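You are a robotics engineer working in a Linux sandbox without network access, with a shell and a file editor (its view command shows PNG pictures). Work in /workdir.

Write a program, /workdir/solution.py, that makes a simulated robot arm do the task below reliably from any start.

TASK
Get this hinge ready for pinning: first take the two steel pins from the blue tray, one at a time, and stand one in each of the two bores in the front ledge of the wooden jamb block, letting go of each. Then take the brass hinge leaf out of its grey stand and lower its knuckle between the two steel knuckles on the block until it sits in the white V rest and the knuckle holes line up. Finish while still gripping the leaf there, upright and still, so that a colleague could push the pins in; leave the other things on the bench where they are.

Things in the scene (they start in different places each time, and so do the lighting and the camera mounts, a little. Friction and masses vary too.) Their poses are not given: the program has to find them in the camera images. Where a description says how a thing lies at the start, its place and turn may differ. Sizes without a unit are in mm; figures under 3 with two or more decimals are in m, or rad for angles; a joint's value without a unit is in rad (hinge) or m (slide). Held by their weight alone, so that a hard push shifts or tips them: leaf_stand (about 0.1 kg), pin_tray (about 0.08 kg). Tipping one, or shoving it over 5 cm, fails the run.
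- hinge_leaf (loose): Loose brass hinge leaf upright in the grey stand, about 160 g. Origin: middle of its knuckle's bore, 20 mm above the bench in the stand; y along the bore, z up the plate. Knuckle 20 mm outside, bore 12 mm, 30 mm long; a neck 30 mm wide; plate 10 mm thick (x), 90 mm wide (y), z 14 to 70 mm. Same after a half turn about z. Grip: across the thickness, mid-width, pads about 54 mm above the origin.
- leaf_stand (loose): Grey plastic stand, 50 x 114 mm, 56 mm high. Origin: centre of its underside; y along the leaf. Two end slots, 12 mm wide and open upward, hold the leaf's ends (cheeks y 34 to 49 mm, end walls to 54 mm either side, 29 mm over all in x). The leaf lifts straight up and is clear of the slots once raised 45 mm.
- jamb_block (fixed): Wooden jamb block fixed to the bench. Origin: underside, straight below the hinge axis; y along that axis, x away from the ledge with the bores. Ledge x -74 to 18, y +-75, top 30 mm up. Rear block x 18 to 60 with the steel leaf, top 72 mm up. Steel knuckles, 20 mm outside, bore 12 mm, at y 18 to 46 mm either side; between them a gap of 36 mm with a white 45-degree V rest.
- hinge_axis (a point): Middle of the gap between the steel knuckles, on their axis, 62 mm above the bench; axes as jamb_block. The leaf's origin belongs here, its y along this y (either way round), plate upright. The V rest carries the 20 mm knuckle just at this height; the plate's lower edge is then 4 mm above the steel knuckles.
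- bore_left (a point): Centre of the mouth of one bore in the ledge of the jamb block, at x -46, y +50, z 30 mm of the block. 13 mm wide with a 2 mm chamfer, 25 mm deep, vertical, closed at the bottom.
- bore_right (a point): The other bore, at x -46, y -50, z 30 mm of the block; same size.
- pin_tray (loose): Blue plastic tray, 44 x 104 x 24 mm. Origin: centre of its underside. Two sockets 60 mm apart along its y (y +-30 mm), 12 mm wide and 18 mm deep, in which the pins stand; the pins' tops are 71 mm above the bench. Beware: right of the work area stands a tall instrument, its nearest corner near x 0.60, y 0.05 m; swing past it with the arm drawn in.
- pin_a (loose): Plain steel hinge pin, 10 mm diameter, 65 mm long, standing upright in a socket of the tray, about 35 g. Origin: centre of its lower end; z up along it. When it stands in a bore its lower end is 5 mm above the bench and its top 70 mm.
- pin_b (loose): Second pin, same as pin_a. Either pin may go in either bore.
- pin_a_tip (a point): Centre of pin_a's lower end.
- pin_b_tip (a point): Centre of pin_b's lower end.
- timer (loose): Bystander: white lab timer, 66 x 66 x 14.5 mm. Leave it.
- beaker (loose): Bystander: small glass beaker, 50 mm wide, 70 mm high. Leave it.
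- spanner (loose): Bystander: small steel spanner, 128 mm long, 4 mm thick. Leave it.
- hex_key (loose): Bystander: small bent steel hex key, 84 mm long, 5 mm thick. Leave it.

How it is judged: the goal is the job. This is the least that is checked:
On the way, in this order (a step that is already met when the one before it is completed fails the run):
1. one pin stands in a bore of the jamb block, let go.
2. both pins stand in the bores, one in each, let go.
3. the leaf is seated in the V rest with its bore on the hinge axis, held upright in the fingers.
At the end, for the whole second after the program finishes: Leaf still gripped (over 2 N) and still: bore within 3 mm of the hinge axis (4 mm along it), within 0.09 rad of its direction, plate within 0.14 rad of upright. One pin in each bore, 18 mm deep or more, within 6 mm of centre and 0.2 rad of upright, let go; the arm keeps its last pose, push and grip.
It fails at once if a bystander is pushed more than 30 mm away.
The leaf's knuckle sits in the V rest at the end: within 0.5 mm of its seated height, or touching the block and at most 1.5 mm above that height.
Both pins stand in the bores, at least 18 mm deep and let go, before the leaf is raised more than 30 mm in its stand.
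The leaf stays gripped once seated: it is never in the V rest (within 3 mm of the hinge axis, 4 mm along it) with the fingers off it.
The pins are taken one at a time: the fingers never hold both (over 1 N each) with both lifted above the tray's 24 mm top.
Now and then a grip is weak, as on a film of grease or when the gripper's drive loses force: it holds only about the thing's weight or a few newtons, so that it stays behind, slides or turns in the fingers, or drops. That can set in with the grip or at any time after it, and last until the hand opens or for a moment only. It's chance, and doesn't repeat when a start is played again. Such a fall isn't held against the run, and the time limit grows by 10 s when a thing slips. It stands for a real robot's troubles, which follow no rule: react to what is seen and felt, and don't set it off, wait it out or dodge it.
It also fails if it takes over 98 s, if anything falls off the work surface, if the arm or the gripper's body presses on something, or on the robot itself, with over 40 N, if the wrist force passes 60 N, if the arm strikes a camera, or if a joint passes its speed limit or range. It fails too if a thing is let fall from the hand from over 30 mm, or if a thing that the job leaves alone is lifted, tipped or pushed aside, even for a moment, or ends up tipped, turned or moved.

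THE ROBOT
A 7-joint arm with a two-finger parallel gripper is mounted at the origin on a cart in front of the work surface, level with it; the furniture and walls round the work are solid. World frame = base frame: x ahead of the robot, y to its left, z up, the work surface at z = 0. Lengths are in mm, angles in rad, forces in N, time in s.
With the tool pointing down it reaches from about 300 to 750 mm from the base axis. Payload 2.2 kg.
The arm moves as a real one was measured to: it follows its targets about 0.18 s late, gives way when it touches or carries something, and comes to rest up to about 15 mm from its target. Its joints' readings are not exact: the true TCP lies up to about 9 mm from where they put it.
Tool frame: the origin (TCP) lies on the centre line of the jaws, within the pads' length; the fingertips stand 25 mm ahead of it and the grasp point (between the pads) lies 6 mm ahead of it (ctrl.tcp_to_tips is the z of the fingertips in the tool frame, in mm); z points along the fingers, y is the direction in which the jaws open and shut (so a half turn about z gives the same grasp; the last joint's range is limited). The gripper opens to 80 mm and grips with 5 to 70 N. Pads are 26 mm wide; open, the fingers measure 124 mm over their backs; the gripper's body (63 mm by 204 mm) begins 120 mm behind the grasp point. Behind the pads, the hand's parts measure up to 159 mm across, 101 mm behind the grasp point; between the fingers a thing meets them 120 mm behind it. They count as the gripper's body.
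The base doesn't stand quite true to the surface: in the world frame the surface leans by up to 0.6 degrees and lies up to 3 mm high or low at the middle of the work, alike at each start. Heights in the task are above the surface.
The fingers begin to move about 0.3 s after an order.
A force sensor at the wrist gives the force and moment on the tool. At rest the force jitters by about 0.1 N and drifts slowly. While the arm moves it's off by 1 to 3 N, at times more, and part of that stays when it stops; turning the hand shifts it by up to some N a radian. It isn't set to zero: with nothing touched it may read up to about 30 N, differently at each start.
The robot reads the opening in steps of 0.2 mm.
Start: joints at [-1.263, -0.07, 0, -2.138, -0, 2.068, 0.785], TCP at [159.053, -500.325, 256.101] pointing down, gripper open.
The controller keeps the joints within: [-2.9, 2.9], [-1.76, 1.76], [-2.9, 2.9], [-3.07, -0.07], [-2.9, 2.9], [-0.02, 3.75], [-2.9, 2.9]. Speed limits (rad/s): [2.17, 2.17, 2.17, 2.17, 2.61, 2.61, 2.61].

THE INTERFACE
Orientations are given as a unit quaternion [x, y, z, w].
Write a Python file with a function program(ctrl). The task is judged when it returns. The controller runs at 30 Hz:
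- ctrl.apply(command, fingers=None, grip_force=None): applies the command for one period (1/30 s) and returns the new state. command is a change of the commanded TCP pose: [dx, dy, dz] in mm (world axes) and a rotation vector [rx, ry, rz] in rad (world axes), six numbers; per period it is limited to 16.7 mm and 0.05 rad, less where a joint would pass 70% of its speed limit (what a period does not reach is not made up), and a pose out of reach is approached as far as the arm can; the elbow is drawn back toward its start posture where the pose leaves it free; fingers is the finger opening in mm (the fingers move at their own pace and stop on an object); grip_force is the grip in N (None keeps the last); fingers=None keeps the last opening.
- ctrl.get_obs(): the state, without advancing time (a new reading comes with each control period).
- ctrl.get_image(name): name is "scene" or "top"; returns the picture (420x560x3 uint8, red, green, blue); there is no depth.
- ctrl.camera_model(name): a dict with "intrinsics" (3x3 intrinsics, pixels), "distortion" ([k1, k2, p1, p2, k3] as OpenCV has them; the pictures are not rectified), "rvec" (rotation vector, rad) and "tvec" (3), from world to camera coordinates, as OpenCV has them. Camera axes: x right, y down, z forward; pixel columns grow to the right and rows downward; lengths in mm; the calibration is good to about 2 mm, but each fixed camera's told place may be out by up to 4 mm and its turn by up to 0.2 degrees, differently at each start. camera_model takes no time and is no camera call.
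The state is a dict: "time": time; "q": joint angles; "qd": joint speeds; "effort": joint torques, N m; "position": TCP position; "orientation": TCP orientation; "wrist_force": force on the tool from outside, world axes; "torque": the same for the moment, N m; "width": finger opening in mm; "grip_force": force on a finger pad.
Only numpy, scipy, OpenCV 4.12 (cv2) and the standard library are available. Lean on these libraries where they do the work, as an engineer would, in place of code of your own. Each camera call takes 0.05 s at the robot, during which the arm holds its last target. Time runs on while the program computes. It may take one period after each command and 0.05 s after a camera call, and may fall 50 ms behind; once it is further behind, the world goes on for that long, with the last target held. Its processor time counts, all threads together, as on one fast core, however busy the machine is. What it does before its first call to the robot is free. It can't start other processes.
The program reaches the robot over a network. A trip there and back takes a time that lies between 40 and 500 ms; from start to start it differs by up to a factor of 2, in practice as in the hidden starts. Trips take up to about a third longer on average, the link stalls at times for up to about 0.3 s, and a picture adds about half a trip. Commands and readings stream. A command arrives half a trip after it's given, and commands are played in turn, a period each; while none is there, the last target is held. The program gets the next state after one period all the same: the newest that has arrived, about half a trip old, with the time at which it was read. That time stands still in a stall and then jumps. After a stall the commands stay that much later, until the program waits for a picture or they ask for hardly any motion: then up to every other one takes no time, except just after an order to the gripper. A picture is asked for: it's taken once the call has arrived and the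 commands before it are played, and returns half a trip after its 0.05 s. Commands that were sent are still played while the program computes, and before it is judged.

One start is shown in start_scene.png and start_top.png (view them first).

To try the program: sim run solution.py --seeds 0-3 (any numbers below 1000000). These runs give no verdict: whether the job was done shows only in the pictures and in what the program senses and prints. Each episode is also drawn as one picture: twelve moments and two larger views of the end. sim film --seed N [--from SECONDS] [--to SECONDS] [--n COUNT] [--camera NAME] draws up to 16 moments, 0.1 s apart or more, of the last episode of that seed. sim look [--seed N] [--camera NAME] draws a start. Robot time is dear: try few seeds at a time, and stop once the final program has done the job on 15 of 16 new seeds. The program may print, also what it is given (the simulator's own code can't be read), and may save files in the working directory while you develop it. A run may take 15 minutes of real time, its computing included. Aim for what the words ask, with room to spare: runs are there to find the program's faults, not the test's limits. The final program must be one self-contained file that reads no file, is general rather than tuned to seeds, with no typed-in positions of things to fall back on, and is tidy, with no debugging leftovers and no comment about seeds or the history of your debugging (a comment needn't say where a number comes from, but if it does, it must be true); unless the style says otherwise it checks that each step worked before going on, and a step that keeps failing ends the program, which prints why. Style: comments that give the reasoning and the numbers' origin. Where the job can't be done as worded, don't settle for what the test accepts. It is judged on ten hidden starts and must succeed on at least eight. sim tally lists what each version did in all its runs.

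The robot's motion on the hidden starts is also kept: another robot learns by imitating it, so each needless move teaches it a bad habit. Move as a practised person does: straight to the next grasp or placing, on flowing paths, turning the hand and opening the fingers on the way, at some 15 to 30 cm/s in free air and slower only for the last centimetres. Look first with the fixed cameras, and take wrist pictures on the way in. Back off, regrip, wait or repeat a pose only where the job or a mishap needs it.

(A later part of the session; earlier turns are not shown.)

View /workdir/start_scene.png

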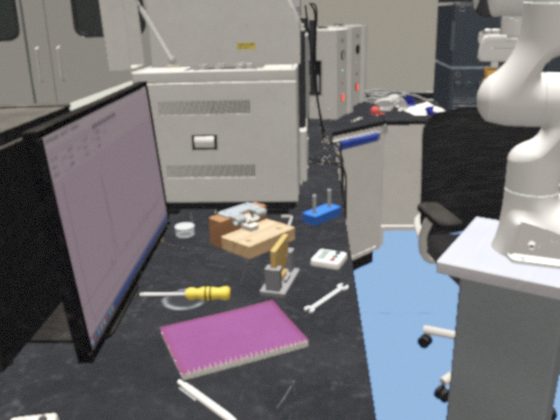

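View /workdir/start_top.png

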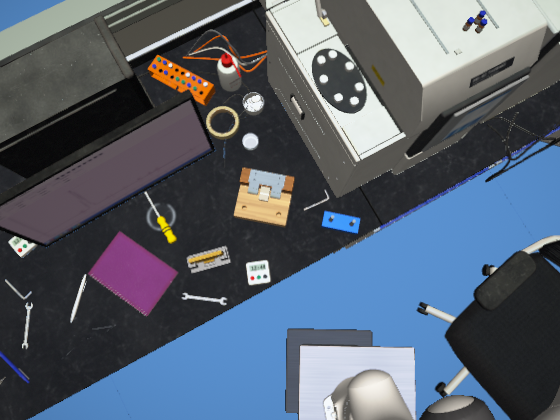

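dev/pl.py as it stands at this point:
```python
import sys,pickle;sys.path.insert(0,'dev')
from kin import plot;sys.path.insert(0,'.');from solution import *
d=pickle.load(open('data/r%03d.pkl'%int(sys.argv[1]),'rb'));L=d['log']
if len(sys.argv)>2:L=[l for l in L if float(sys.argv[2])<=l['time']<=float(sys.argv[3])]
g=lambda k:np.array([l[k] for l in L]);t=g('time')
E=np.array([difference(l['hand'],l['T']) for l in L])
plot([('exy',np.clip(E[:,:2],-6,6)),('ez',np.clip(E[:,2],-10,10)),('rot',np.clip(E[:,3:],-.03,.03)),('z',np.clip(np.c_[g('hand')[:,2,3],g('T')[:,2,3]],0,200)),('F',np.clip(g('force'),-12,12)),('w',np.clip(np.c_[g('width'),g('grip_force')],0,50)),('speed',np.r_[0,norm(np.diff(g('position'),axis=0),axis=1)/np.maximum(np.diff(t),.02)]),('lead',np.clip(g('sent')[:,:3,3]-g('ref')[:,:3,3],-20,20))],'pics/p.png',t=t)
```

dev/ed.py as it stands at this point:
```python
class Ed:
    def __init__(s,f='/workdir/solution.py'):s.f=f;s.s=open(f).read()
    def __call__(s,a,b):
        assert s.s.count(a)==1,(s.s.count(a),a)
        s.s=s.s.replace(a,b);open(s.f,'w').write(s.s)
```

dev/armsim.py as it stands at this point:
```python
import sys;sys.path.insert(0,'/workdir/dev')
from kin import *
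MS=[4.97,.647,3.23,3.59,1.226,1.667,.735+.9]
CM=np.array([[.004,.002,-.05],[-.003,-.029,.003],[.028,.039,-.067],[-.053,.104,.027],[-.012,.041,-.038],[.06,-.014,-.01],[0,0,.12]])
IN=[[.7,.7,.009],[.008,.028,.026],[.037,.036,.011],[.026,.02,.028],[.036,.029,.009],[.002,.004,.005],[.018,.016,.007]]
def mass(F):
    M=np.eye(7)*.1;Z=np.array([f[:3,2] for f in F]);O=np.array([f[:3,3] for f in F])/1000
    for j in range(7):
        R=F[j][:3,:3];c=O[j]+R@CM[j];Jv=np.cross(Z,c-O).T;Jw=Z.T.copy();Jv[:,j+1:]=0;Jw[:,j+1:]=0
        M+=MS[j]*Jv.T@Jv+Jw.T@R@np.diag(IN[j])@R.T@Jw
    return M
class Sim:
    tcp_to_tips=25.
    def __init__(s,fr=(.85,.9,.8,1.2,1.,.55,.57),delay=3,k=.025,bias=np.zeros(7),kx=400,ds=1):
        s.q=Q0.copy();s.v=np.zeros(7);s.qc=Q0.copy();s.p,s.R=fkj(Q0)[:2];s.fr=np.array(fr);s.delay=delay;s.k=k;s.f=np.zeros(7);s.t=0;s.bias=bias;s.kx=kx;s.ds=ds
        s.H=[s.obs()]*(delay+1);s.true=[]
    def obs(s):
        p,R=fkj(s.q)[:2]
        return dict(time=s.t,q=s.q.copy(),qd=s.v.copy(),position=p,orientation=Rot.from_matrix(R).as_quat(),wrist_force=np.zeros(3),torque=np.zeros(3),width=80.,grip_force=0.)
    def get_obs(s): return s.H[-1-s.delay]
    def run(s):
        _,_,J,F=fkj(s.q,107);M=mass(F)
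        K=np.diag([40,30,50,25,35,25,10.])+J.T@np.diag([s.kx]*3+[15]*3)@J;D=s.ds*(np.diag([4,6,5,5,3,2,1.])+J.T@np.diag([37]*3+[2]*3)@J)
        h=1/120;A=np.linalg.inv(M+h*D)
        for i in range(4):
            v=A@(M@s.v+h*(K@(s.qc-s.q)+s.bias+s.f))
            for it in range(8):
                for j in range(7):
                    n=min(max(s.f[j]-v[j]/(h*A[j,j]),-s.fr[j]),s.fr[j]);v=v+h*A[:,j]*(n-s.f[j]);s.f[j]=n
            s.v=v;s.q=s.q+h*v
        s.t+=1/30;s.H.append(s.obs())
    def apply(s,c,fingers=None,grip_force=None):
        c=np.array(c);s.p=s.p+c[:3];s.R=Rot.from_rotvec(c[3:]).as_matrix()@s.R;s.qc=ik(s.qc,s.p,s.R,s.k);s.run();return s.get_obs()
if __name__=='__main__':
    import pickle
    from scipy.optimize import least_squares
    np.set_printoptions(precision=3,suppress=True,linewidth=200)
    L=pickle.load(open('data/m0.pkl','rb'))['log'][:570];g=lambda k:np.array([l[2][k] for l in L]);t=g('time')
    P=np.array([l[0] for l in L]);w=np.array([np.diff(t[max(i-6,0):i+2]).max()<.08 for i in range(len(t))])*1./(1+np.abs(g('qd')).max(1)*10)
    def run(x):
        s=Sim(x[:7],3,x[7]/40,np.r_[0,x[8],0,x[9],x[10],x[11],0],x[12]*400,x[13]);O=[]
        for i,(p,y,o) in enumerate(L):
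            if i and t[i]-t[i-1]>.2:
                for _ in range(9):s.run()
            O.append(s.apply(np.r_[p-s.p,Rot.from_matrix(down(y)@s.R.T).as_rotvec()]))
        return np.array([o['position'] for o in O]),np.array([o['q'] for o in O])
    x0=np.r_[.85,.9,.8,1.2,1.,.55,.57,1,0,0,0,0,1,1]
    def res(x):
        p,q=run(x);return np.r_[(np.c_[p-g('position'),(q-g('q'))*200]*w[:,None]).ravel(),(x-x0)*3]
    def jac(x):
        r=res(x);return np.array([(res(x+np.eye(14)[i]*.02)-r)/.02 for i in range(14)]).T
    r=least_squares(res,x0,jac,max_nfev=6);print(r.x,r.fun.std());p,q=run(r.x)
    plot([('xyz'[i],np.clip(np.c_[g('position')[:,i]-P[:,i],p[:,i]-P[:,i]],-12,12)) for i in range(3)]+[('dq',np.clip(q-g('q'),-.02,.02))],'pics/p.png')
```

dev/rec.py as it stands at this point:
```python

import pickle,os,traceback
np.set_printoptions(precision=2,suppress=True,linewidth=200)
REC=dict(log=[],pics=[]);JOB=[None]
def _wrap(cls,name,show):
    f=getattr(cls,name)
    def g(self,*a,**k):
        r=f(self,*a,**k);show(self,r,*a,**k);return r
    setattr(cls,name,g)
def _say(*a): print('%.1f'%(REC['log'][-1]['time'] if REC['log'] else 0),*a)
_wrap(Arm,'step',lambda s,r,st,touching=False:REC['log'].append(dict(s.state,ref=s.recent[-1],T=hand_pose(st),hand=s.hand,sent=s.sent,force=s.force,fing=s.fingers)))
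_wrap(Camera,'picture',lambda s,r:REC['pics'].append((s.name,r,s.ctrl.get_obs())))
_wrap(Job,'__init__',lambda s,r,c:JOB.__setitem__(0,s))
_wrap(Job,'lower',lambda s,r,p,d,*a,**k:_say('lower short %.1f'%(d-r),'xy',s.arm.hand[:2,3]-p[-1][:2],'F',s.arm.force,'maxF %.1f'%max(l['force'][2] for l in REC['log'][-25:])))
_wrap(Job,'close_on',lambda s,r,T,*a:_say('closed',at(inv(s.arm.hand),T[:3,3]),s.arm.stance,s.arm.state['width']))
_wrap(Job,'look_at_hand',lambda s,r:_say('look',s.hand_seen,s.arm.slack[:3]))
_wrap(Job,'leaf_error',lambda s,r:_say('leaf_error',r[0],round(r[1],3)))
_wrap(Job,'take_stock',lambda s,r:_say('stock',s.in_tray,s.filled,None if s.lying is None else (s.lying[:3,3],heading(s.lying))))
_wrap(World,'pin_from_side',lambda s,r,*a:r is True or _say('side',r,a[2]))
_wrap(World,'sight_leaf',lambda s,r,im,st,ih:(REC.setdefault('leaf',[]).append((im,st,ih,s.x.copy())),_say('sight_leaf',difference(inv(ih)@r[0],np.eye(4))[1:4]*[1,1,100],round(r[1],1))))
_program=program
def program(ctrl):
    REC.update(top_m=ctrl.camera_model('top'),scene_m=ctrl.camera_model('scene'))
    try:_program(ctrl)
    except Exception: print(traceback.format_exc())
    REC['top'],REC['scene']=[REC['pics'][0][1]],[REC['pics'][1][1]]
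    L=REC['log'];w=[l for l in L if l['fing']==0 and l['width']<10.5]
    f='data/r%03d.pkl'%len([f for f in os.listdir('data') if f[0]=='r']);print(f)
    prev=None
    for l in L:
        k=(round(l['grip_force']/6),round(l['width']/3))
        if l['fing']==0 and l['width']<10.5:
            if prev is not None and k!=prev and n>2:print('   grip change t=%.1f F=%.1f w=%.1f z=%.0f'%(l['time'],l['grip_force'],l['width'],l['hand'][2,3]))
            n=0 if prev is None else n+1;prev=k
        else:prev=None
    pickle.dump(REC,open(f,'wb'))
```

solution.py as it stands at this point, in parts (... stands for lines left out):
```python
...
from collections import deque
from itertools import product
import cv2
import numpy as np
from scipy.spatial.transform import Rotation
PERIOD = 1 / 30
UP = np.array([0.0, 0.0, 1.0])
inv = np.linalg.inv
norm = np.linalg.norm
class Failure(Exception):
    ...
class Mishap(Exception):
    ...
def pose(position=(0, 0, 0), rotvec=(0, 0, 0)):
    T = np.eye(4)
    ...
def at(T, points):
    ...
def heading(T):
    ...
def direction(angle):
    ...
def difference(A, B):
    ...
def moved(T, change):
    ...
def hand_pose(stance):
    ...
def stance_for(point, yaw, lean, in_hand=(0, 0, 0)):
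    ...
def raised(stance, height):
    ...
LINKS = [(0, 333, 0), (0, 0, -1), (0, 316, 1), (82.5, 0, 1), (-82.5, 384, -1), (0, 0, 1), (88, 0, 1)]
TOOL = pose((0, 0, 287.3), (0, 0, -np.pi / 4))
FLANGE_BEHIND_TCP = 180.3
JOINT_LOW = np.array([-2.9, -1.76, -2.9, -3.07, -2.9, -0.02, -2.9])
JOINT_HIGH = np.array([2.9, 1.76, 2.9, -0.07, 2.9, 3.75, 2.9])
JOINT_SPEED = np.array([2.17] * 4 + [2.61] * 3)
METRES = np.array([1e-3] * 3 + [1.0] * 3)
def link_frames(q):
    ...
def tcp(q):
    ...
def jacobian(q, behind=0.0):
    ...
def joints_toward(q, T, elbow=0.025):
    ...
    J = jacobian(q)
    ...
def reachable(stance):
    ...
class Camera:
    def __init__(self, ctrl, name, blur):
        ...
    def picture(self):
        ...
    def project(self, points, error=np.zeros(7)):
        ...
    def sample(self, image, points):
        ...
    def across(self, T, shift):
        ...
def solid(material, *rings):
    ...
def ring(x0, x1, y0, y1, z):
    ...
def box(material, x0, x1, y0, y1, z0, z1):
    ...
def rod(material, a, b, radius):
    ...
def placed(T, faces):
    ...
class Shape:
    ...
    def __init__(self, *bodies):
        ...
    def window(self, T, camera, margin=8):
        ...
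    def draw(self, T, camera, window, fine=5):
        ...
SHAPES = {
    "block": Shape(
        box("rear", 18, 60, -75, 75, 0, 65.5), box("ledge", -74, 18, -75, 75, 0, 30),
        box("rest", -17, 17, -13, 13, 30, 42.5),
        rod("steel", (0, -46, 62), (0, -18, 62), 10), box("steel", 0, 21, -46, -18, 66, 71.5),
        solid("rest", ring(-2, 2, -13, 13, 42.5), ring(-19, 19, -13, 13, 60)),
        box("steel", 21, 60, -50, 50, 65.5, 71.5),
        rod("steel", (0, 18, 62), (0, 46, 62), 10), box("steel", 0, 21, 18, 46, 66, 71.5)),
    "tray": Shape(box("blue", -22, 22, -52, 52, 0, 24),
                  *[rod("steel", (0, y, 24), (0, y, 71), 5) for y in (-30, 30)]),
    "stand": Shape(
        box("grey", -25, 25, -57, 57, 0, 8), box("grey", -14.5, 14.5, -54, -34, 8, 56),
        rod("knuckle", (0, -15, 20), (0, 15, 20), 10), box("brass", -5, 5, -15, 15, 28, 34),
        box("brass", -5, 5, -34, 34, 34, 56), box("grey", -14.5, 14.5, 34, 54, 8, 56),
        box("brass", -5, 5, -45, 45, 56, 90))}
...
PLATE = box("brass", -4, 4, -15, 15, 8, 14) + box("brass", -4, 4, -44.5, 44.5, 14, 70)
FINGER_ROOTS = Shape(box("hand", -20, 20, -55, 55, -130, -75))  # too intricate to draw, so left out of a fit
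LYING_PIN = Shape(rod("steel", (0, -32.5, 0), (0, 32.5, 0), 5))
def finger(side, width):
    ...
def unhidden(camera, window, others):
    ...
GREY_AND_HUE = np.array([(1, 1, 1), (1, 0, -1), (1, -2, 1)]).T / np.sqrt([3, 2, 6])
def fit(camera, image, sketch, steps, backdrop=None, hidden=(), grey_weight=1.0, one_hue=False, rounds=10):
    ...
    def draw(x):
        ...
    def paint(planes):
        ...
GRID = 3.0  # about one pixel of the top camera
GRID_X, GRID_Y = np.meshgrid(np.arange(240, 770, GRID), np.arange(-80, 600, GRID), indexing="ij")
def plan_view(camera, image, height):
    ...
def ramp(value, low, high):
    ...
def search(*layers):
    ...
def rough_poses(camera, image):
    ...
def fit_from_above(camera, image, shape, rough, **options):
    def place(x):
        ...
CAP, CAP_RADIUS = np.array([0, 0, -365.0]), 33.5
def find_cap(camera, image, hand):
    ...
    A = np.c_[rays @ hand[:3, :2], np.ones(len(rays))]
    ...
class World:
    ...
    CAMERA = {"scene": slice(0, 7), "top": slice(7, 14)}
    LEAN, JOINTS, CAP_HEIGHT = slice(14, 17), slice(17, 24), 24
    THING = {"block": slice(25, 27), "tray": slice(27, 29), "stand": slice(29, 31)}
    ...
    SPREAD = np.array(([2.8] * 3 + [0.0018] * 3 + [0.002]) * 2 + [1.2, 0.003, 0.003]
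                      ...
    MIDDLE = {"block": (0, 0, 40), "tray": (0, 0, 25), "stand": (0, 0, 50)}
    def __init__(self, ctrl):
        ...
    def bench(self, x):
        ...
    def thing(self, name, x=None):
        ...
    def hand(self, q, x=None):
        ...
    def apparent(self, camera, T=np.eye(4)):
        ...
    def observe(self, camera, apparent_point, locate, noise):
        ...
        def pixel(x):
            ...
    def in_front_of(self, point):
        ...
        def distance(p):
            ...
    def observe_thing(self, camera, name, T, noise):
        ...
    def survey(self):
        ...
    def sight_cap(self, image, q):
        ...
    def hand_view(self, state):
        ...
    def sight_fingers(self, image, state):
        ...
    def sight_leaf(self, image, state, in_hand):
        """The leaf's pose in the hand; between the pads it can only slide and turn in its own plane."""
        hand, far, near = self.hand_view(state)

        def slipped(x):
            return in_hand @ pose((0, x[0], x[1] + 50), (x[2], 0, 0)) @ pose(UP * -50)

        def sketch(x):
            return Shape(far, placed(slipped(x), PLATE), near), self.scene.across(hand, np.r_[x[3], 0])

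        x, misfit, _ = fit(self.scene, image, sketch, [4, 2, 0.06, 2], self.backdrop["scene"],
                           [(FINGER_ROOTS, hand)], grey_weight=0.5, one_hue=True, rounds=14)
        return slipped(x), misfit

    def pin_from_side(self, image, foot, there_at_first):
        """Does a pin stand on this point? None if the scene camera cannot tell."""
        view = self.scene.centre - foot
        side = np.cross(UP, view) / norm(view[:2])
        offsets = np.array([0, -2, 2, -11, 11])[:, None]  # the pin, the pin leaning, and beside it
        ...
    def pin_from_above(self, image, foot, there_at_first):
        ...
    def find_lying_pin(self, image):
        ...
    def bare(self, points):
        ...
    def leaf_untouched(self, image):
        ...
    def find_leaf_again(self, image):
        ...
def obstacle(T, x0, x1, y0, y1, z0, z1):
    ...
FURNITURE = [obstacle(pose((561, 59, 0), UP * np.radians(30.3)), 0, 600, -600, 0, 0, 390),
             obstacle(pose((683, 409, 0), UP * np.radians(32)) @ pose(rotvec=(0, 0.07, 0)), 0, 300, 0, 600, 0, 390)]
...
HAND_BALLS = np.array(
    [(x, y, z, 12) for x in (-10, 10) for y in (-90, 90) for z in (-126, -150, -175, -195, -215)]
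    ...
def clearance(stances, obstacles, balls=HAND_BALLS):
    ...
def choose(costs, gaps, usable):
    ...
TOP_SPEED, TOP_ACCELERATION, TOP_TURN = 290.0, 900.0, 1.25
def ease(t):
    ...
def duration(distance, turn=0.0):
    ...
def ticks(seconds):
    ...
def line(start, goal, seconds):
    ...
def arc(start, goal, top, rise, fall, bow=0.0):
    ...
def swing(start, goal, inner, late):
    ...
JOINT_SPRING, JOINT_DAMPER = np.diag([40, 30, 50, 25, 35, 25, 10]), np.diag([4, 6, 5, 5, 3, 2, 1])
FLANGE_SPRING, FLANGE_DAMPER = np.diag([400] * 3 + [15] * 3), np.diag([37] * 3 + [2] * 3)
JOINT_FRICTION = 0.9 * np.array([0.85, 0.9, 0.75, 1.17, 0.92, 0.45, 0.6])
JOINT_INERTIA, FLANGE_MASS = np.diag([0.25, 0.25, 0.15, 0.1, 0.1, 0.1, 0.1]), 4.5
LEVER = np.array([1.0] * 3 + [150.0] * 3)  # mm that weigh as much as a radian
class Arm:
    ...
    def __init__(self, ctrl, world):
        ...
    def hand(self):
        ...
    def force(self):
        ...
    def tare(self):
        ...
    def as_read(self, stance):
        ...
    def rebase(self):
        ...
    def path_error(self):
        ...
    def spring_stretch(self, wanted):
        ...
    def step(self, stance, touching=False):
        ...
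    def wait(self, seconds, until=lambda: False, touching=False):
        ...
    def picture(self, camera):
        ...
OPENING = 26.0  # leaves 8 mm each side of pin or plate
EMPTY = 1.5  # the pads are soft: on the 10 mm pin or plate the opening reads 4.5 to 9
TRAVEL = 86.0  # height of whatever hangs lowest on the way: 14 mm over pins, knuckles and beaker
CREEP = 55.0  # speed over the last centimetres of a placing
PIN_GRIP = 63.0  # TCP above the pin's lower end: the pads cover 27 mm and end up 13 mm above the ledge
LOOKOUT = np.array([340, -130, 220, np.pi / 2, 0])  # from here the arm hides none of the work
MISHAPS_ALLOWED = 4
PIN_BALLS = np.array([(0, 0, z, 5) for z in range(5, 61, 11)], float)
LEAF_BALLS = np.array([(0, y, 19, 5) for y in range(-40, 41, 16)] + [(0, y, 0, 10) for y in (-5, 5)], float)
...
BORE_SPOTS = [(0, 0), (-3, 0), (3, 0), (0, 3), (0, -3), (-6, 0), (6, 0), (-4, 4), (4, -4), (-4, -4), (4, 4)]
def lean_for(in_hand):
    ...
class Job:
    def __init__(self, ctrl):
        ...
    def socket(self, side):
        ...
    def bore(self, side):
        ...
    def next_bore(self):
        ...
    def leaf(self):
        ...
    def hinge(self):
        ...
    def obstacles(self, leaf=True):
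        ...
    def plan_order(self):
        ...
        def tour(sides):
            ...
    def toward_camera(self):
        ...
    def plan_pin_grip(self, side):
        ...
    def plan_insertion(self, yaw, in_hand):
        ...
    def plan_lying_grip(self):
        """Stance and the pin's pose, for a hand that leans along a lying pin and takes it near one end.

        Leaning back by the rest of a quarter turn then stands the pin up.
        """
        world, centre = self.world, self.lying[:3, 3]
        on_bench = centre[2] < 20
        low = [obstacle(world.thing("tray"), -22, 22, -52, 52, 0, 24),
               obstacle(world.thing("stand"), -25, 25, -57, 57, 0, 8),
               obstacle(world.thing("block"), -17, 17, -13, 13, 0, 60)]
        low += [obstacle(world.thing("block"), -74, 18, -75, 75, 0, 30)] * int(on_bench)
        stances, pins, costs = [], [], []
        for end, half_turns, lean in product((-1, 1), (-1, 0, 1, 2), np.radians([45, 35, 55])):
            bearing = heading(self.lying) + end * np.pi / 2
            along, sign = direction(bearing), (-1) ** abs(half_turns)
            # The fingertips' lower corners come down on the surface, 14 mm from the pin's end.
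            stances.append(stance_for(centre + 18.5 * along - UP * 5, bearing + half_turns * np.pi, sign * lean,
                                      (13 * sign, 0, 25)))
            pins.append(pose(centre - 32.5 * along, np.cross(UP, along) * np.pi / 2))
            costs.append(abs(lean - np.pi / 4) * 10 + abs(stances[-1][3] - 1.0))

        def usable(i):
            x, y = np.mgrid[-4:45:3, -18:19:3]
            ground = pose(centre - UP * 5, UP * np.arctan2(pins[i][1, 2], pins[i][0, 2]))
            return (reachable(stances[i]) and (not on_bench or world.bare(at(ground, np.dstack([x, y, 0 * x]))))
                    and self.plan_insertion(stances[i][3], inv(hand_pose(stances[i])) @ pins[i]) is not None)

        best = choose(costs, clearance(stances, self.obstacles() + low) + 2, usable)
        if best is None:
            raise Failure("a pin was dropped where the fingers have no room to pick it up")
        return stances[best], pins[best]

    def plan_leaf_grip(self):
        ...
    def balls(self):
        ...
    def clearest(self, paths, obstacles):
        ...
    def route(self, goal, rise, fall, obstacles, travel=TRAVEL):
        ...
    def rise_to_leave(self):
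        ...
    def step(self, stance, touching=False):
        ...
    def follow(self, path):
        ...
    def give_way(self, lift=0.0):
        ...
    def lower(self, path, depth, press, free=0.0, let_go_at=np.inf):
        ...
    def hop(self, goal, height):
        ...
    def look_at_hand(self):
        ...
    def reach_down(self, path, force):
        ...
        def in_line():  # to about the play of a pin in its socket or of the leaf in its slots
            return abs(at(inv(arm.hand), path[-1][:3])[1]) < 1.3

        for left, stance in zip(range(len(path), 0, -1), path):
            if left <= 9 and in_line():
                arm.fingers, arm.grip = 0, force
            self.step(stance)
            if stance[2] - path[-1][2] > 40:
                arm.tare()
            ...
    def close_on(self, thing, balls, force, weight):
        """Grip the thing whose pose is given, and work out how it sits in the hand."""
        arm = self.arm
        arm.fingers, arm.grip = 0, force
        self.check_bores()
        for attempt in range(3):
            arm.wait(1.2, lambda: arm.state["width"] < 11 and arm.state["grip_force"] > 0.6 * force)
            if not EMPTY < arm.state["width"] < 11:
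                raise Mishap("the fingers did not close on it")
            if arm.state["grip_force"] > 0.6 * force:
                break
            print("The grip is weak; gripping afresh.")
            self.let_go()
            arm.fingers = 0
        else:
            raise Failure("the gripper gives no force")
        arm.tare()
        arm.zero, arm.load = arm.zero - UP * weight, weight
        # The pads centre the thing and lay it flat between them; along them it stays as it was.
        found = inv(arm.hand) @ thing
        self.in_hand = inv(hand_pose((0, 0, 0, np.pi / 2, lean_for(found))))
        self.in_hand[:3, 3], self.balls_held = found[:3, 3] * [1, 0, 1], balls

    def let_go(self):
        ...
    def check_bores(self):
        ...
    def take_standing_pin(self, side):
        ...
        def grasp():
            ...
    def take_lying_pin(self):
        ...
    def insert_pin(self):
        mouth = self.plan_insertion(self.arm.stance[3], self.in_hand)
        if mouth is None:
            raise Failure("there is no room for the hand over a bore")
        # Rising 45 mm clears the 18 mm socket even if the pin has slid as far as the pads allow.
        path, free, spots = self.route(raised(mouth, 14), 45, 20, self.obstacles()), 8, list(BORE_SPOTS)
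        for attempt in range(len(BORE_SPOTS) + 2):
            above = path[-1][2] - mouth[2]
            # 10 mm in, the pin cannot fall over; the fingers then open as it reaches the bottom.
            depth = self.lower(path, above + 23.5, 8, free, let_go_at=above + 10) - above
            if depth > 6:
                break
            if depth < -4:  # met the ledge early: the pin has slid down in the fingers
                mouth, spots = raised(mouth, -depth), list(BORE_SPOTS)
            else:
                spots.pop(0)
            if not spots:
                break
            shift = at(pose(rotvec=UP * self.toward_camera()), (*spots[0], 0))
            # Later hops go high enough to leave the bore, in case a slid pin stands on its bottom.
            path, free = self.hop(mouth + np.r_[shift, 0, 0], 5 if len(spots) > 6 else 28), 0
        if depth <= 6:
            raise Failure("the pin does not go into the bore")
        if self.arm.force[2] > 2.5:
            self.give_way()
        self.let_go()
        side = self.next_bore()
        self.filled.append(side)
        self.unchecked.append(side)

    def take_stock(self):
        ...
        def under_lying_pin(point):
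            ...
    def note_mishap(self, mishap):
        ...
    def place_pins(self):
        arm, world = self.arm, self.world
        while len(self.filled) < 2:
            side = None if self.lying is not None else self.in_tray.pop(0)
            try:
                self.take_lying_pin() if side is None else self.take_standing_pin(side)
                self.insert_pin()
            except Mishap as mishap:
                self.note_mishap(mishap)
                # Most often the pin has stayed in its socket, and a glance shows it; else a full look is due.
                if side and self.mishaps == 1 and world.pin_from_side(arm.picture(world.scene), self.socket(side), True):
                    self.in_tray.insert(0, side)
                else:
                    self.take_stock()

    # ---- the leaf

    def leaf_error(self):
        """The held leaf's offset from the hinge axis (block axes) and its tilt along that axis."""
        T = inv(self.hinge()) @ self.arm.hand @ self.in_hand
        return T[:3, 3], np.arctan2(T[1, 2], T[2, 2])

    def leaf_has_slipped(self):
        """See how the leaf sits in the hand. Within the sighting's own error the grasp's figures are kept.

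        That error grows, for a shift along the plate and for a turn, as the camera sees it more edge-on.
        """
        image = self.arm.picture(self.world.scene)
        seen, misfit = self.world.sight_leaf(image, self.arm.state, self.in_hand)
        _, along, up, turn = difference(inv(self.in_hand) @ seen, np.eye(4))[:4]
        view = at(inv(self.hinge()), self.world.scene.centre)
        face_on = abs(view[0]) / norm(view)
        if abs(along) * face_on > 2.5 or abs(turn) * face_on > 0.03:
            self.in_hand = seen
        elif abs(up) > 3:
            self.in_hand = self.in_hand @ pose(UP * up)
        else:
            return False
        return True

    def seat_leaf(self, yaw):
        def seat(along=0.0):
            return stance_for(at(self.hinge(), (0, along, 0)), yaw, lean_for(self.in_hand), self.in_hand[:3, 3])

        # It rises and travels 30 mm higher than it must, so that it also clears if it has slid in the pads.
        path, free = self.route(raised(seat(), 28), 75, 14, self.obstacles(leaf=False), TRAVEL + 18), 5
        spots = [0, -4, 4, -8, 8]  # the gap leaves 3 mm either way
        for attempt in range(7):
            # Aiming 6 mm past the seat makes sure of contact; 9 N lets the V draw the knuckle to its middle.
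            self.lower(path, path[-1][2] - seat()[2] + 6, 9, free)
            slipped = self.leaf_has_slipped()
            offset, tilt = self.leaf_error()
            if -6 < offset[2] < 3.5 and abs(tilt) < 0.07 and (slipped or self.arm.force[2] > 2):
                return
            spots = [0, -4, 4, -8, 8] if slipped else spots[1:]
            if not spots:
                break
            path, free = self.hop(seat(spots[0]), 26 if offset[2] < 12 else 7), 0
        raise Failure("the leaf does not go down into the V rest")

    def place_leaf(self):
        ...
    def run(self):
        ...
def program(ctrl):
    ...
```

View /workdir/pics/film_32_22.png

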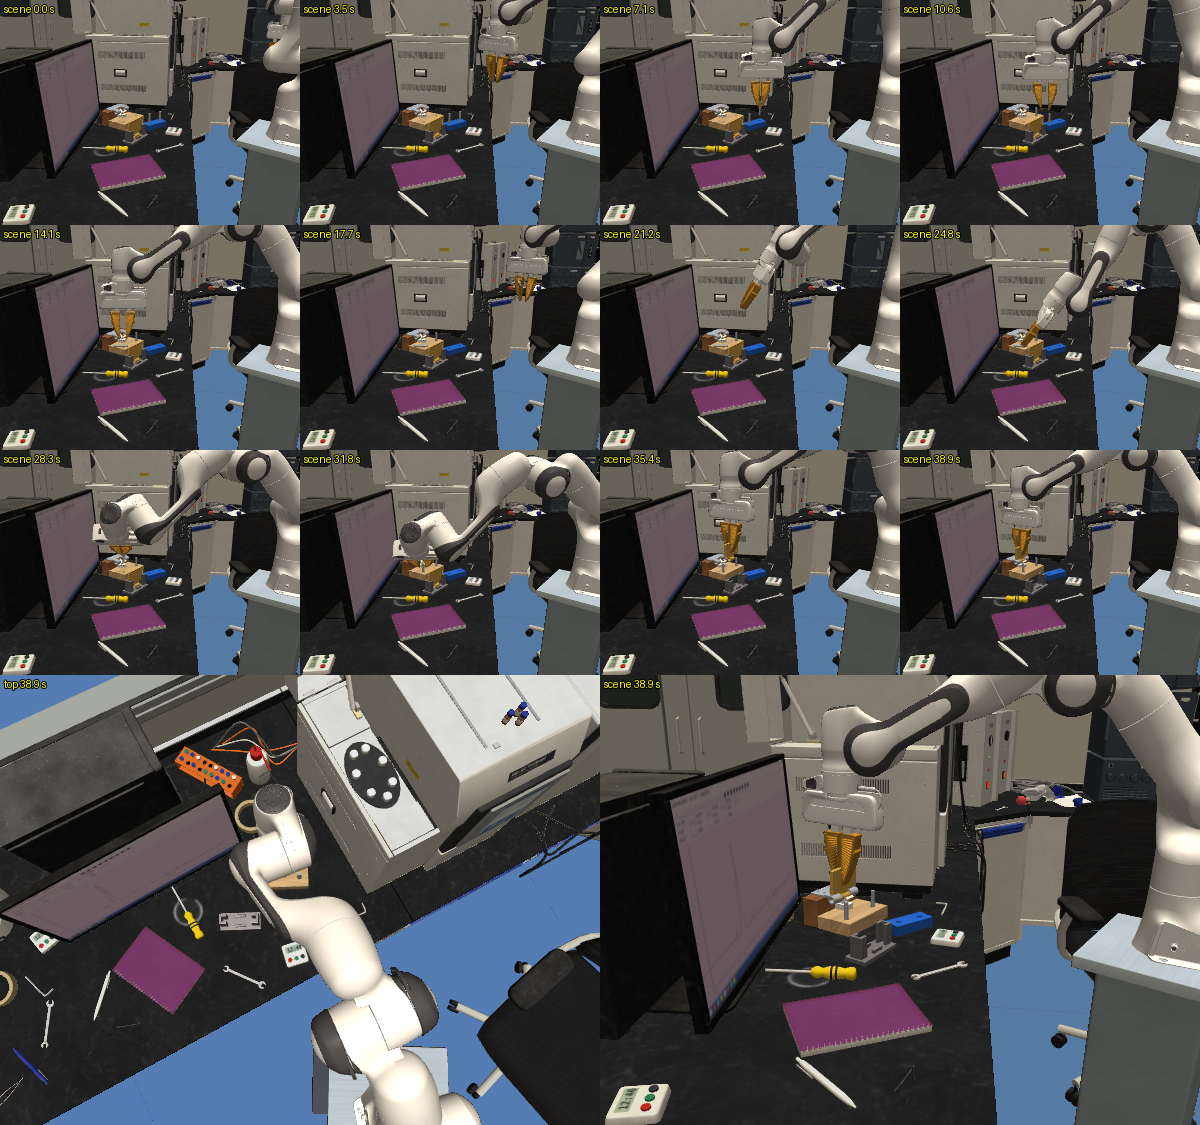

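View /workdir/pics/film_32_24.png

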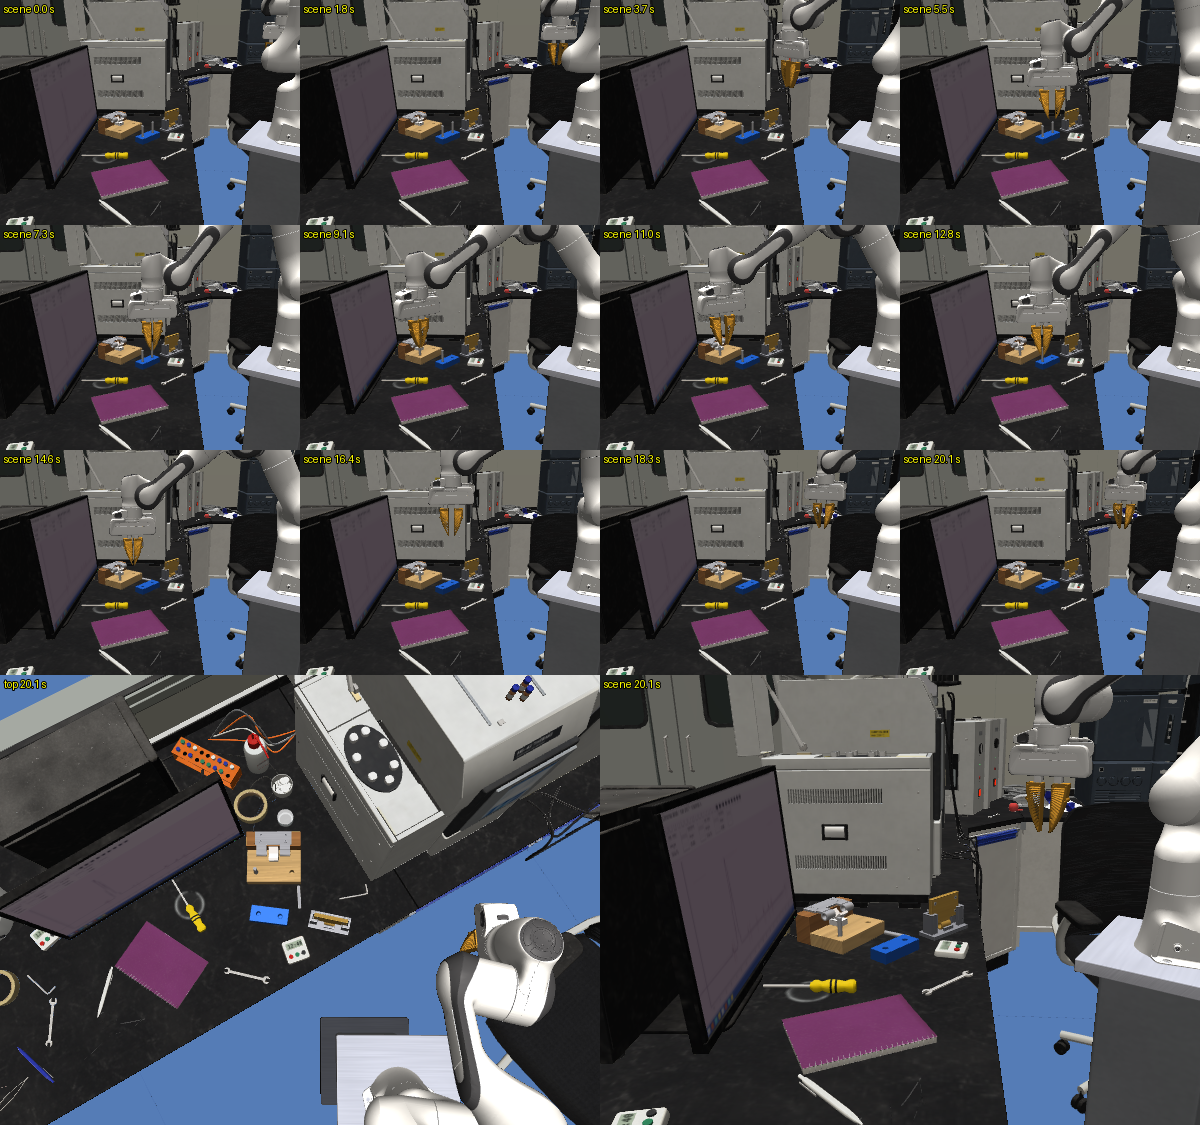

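```bash
cd /workdir && cat dev/plan.py; ls data | tail -20; python3 dev/pl.py 10 4 16
```

View /workdir/pics/p.png

```text
import sys,pickle,time;sys.path[:0]=['dev','.']
from solution import *
import solution,armsim
from t3 import Fake
np.set_printoptions(precision=2,suppress=True,linewidth=220)
d=pickle.load(open('data/s000.pkl','rb'))
for s,P in pickle.load(open('data/lay.pkl','rb')).items():
    w=World(Fake(d));w.seen={n:pose((*p[:2],0),UP*p[2]) for n,p in P.items()}
    j=Job.__new__(Job);j.world=w;j.arm=Arm(armsim.Sim(),w);j.in_tray,j.bores=j.plan_order();j.filled=[];j.in_hand=None;out=[];q=j.arm.q;mx=0;lim=9;tm=0
    def go(goal,rise,fall,ob,*a):
        global q,mx,lim,tm
        t=time.time();p=j.route(goal,rise,fall,ob,*a);tm=max(tm,time.time()-t);g=clearance(p,ob,j.balls());j.arm.stance=p[-1]
        for _ in range(4):q=joints_toward(q,hand_pose(p[0]),0)
        for st in p: n=joints_toward(q,hand_pose(st));mx=max(mx,(abs(n-q)*30/JOINT_SPEED).max());q=n;lim=min(lim,*(q-JOINT_LOW),*(JOINT_HIGH-q))
        out.append('%.1fs z%d %d/%d'%(len(p)/30,p[:,2].max(),g.min(),clearance(p,FURNITURE).min()))
    try:
        for i in range(2):
            side=j.in_tray.pop(0);t=j.plan_pin_grip(side);g=stance_for(j.socket(side)+UP*45,*t)
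            go(raised(g,47*(i==0)),j.rise_to_leave(),36 if i else 1,j.obstacles());j.arm.stance=g
            j.in_hand=inv(hand_pose(g))@pose(j.socket(side)-UP*18);j.balls_held=PIN_BALLS
            m=j.plan_insertion(g[3],j.in_hand);go(raised(m,14),45,10,j.obstacles());j.arm.stance=raised(m,-23);j.in_hand=None;j.filled.append(j.next_bore())
            if abs(t[0]-j.toward_camera())+abs(t[1])+abs(m[3]-t[0])>.01:out.append('PIN%s'%np.degrees([t[0]-j.toward_camera(),t[1],m[3]-t[0]]).round())
        t=time.time();g,yaw=j.plan_leaf_grip();tl=time.time()-t;go(g,j.rise_to_leave(),46,j.obstacles(leaf=False))
        j.in_hand=inv(hand_pose(g))@j.leaf();j.balls_held=LEAF_BALLS
        go(raised(stance_for(j.hinge()[:3,3],yaw,lean_for(j.in_hand),j.in_hand[:3,3]),28),75,14,j.obstacles(leaf=False),104)
        l=at(inv(j.leaf()),g[:3])
        if abs(l[1])+abs(g[4])>.01:out.append('LEAF%s %s'%(l.round(),np.degrees([g[3],g[4],yaw]).round()))
    except Failure as f:out.append('FAIL')
    print(s,' | '.join(out),'spd %.2f lim %.2f cpu %.2f %.2f'%(mx,lim,tm,tl))
r008.pkl
r009.pkl
r010.pkl
r011.pkl
s000.pkl
s001.pkl
s002.pkl
s003.pkl
s004.pkl
s005.pkl
s006.pkl
s007.pkl
s008.pkl
s009.pkl
s010.pkl
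s011.pkl
s012.pkl
s013.pkl
s014.pkl
s015.pkl
```

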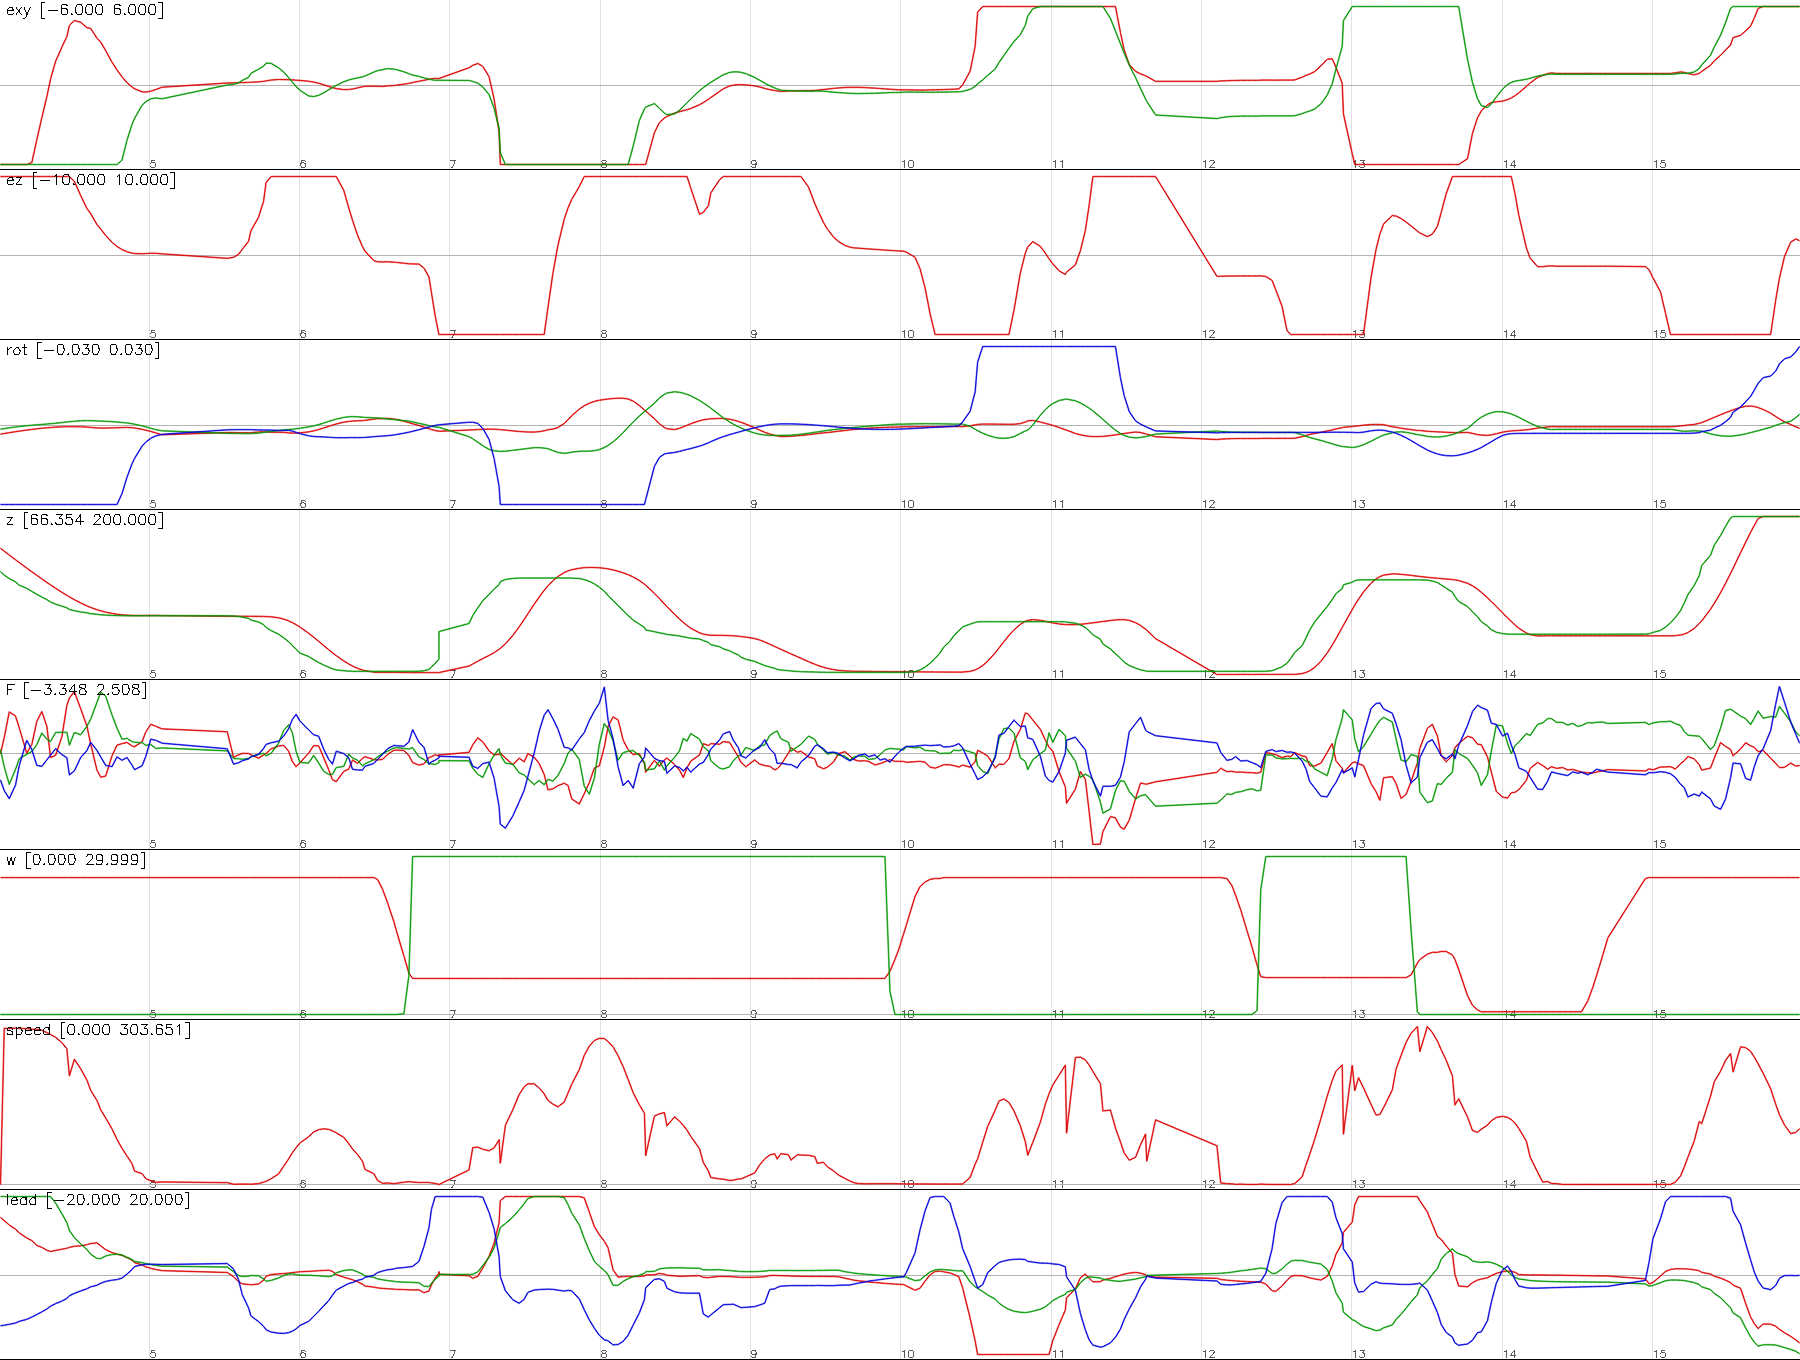

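```bash
cd /workdir && cat > /tmp/e.py <<'EOF'
import sys;sys.path.insert(0,'/workdir/dev')
from ed import Ed
rep=Ed()
rep('''        arm.fingers, arm.grip = 0, force
        self.check_bores()
        for attempt in range(3):''','''        arm.fingers, arm.grip = 0, force
        arm.wait(0.2)  # the order is on its way and the hand settles before a picture holds things up
        self.check_bores()
        for _ in range(3):''')
rep('''    def leaf_has_slipped(self):
        """See how the leaf sits in the hand. Within the sighting's own error the grasp's figures are kept.

        That error grows, for a shift along the plate and for a turn, as the camera sees it more edge-on.
        """
        image = self.arm.picture(self.world.scene)
        seen, misfit = self.world.sight_leaf(image, self.arm.state, self.in_hand)
        _, along, up, turn = difference(inv(self.in_hand) @ seen, np.eye(4))[:4]
        view = at(inv(self.hinge()), self.world.scene.centre)
        face_on = abs(view[0]) / norm(view)
        if abs(along) * face_on > 2.5 or abs(turn) * face_on > 0.03:
            self.in_hand = seen
''','''    def leaf_has_slipped(self):
        """See how the leaf sits in the hand. Within the sighting's own error the grasp's figures are kept.

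        That error grows, for a shift along the plate and for a turn, as the camera sees it more
        edge-on. Touch is the better witness: a leaf that stops at the right height is in the gap,
        and its plate clears the steel knuckles, so only a plain turn counts against it.
        """
        image = self.arm.picture(self.world.scene)
        seen = self.world.sight_leaf(image, self.arm.state, self.in_hand)
        _, along, up, turn = difference(inv(self.in_hand) @ seen, np.eye(4))[:4]
        view = at(inv(self.hinge()), self.world.scene.centre)
        face_on = abs(view[0]) / norm(view)
        if abs(self.leaf_error()[0][2]) < 2.5 and abs(up) < 3 and abs(turn) < 0.11:
            return False
        if abs(along) * face_on > 2.5 or abs(turn) * face_on > 0.03:
            self.in_hand = seen
''')
rep('''        x, misfit, _ = fit(self.scene, image, sketch, [4, 2, 0.06, 2], self.backdrop["scene"],
                           [(FINGER_ROOTS, hand)], grey_weight=0.5, one_hue=True, rounds=14)
        return slipped(x), misfit
''','''        return slipped(fit(self.scene, image, sketch, [4, 2, 0.06, 2], self.backdrop["scene"],
                           [(FINGER_ROOTS, hand)], grey_weight=0.5, one_hue=True, rounds=14)[0])
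''')
rep('''        for attempt in range(len(BORE_SPOTS) + 2):''','''        for _ in range(len(BORE_SPOTS) + 2):''')
rep('''        for attempt in range(7):''','''        for _ in range(7):''')
rep('''                self.take_lying_pin() if side is None else self.take_standing_pin(side)
''','''                if side is None:
                    self.take_lying_pin()
                else:
                    self.take_standing_pin(side)
''')
rep('''                if side and self.mishaps == 1 and world.pin_from_side(arm.picture(world.scene), self.socket(side), True):
''','''                if (side and self.mishaps == 1
                        and world.pin_from_side(arm.picture(world.scene), self.socket(side), True)):
''')
EOF
python3 /tmp/e.py
sed -i "s/difference(inv(ih)@r\[0\],np.eye(4))\[1:4\]\*\[1,1,100\],round(r\[1\],1))/difference(inv(ih)@r,np.eye(4))[1:4]*[1,1,100])/" dev/rec.py
cat dev/t3.py | head -30
cat > dev/ly.py <<'EOF'
import sys,pickle,time;sys.path[:0]=['dev','.']
from solution import *
import solution,armsim
from t3 import Fake
np.set_printoptions(precision=2,suppress=True,linewidth=220)
d=pickle.load(open('data/r011.pkl','rb'))
w=World(Fake(d));w.survey()
j=Job.__new__(Job);j.world=w;j.arm=Arm(armsim.Sim(),w);j.in_tray=[];j.bores=[1,-1];j.filled=[1];j.in_hand=None
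im=[p for p in d['pics'] if p[0]=='top'][-1][1]
j.lying=w.find_lying_pin(im);print(j.lying[:3,3],heading(j.lying))
for n in w.seen:print(n,w.thing(n)[:3,3],heading(w.thing(n)))
oc=solution.choose
def ch(c,g,u):
    if len(c)!=25:print(np.array(g).round(0),[int(u(i)) for i in range(len(c))])
    return oc(c,g,u)
solution.choose=ch
print(j.plan_lying_grip())
EOF
OMP_NUM_THREADS=1 python3 dev/ly.py
```

```text
import sys,pickle,glob,time;sys.path.insert(0,'dev')
import core;from core import *
from vis import sheet
np.set_printoptions(precision=2,suppress=True,linewidth=200)
class Fake:
    def __init__(s,d):s.d=d
    def camera_model(s,n):return s.d[n+'_m']
    def get_image(s,n):return s.d[n][0]
if __name__=='__main__':
  core.VERB=True
  d=pickle.load(open('data/m0.pkl','rb'));w=World(Fake(d));t=time.time();w.survey();print(time.time()-t);core.DBG=[]
  for ims,o in d['shots']:
    t=time.time();w.sight_cap(ims['top'],o['q']);w.sight_fingers(ims['scene'],o['q'],o['width'])
    print(time.time()-t,difference(w.hand(o['q']),tcp(o['q']))*[1,1,1,1e3,1e3,1e3],w.x[24],w.thing('block')[:2,3])
  print(w.x/w.SPREAD);sheet(core.DBG,'pics/p.png',2,sz=(95,85))
[608.02 357.94  35.  ] -0.9596109269862407
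block [647.56 304.82   0.  ] 0.06893959216006401
tray [495.77 253.35   0.  ] -0.2981716909573346
stand [476.49 414.84   0.  ] 0.05896965485825452
[   7.    6.    6.    7.    6.    6.    7.    6.    6.    7.    6.    6.  -86.  -55. -108.  -86.  -55. -108.  -86.  -55. -108.  -86.  -55. -108.] [0, 0, 0, 0, 0, 0, 0, 1, 0, 0, 0, 0, 0, 0, 0, 0, 0, 0, 0, 0, 0, 0, 0, 0]
(array([589.84, 345.21,  57.94,   0.61,  -0.61]), array([[  0.33,  -0.47,  -0.82, 634.63],
       [ -0.47,   0.67,  -0.57, 376.59],
       [  0.82,   0.57,   0.  ,  35.  ],
       [  0.  ,   0.  ,   0.  ,   1.  ]]))
```

```bash
cd /workdir && sed -i 's/r011/r010/' dev/ly.py && OMP_NUM_THREADS=1 python3 dev/ly.py 2>&1 | grep -v '^ *File\|^Trace'
```

```text
[522.81 264.09   5.  ] -1.5050969669343381
block [634.55 334.29   0.  ] 0.005787309860638838
tray [468.43 346.06   0.  ] -0.15651127105485307
stand [450.95 179.23   0.  ] -0.20509493668597611
[-13. -13. -17. -13. -13. -17. -13. -13. -17. -13. -13. -17.  -3.   2.  -8.  -3.   2.  -8.  -3.   2.  -8.  -3.   2.  -8.] [0, 0, 0, 0, 0, 0, 0, 1, 0, 0, 0, 0, 0, 0, 0, 0, 1, 0, 0, 1, 0, 0, 0, 0]
    print(j.plan_lying_grip())
          ~~~~~~~~~~~~~~~~~^^
    raise Failure("a pin was dropped where the fingers have no room to pick it up")
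solution.Failure: a pin was dropped where the fingers have no room to pick it up
```

```bash
cd /workdir && cat > /tmp/e.py <<'EOF'
import sys;sys.path.insert(0,'/workdir/dev')
from ed import Ed
rep=Ed()
rep("np.radians([45, 35, 55])","np.radians([45, 35, 55, 27, 20])")
EOF
python3 /tmp/e.py; OMP_NUM_THREADS=1 python3 dev/ly.py 2>&1 | grep -v '^ *File\|^Trace'
cat >> dev/ly.py <<'EOF'
EOF
cat > dev/ly2.py <<'EOF'
import sys,pickle,time;sys.path[:0]=['dev','.']
from solution import *
import solution,armsim
from t3 import Fake
d=pickle.load(open('data/s000.pkl','rb'));rng=np.random.default_rng(0);ok=n=0;T=0
for s,P in list(pickle.load(open('data/lay.pkl','rb')).items())[:40]:
    w=World(Fake(d));w.seen={n:pose((*p[:2],0),UP*p[2]) for n,p in P.items()};w.bare=lambda p:True
    j=Job.__new__(Job);j.world=w;j.arm=Arm(armsim.Sim(),w);j.in_tray=[1];j.bores=[1,-1];j.filled=[];j.in_hand=None
    for k in range(6):
        a=rng.random();c=j.socket(-1)*a+j.bore(1)*(1-a)+rng.normal(0,30,3);c[2]=5;L=pose(c,UP*rng.uniform(-1.57,1.57))
        pts=at(L,[(0,y,0) for y in(-32,0,32)]);B=at(inv(w.thing('block')),pts)
        def hit(n,x0,x1,y):
            p=at(inv(w.thing(n)),pts);return ((p[:,0]>x0-5)&(p[:,0]<x1+5)&(abs(p[:,1])<y+5))
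        if hit('block',-70,-20,70)[1] and not hit('block',-15,60,75).any():L[2,3]=35
        elif hit('block',-74,60,75).any() or hit('tray',-22,22,52).any() or hit('stand',-25,25,57).any():continue
        j.lying=L;n+=1;t=time.time()
        try:
            g,p=j.plan_lying_grip();ok+=1
        except Failure:pass
        T=max(T,time.time()-t)
print(ok,n,T)
EOF
OMP_NUM_THREADS=1 python3 dev/ly2.py
```

```text
[522.81 264.09   5.  ] -1.5050969669343381
block [634.55 334.29   0.  ] 0.005787309860638838
tray [468.43 346.06   0.  ] -0.15651127105485307
stand [450.95 179.23   0.  ] -0.20509493668597611
[-13. -13. -17.  -5.   7. -13. -13. -17.  -5.   7. -13. -13. -17.  -5.   7. -13. -13. -17.  -5.   7.  -3.   2.  -8.   6.  10.  -3.   2.  -8.   6.  10.  -3.   2.  -8.   6.  10.  -3.   2.  -8.   6.  10.] [0, 0, 0, 0, 0, 0, 0, 0, 0, 0, 0, 1, 0, 1, 1, 0, 0, 0, 0, 0, 0, 0, 0, 0, 0, 0, 1, 0, 1, 1, 0, 1, 0, 1, 1, 0, 0, 0, 0, 0]
(array([537.62, 265.06,  27.94,   0.07,   0.35]), array([[  0.  ,  -0.07,   1.  , 490.38],
       [ -0.07,   1.  ,   0.07, 261.95],
       [ -1.  ,  -0.07,   0.  ,   5.  ],
       [  0.  ,   0.  ,   0.  ,   1.  ]]))
75 92 0.17545795440673828
```

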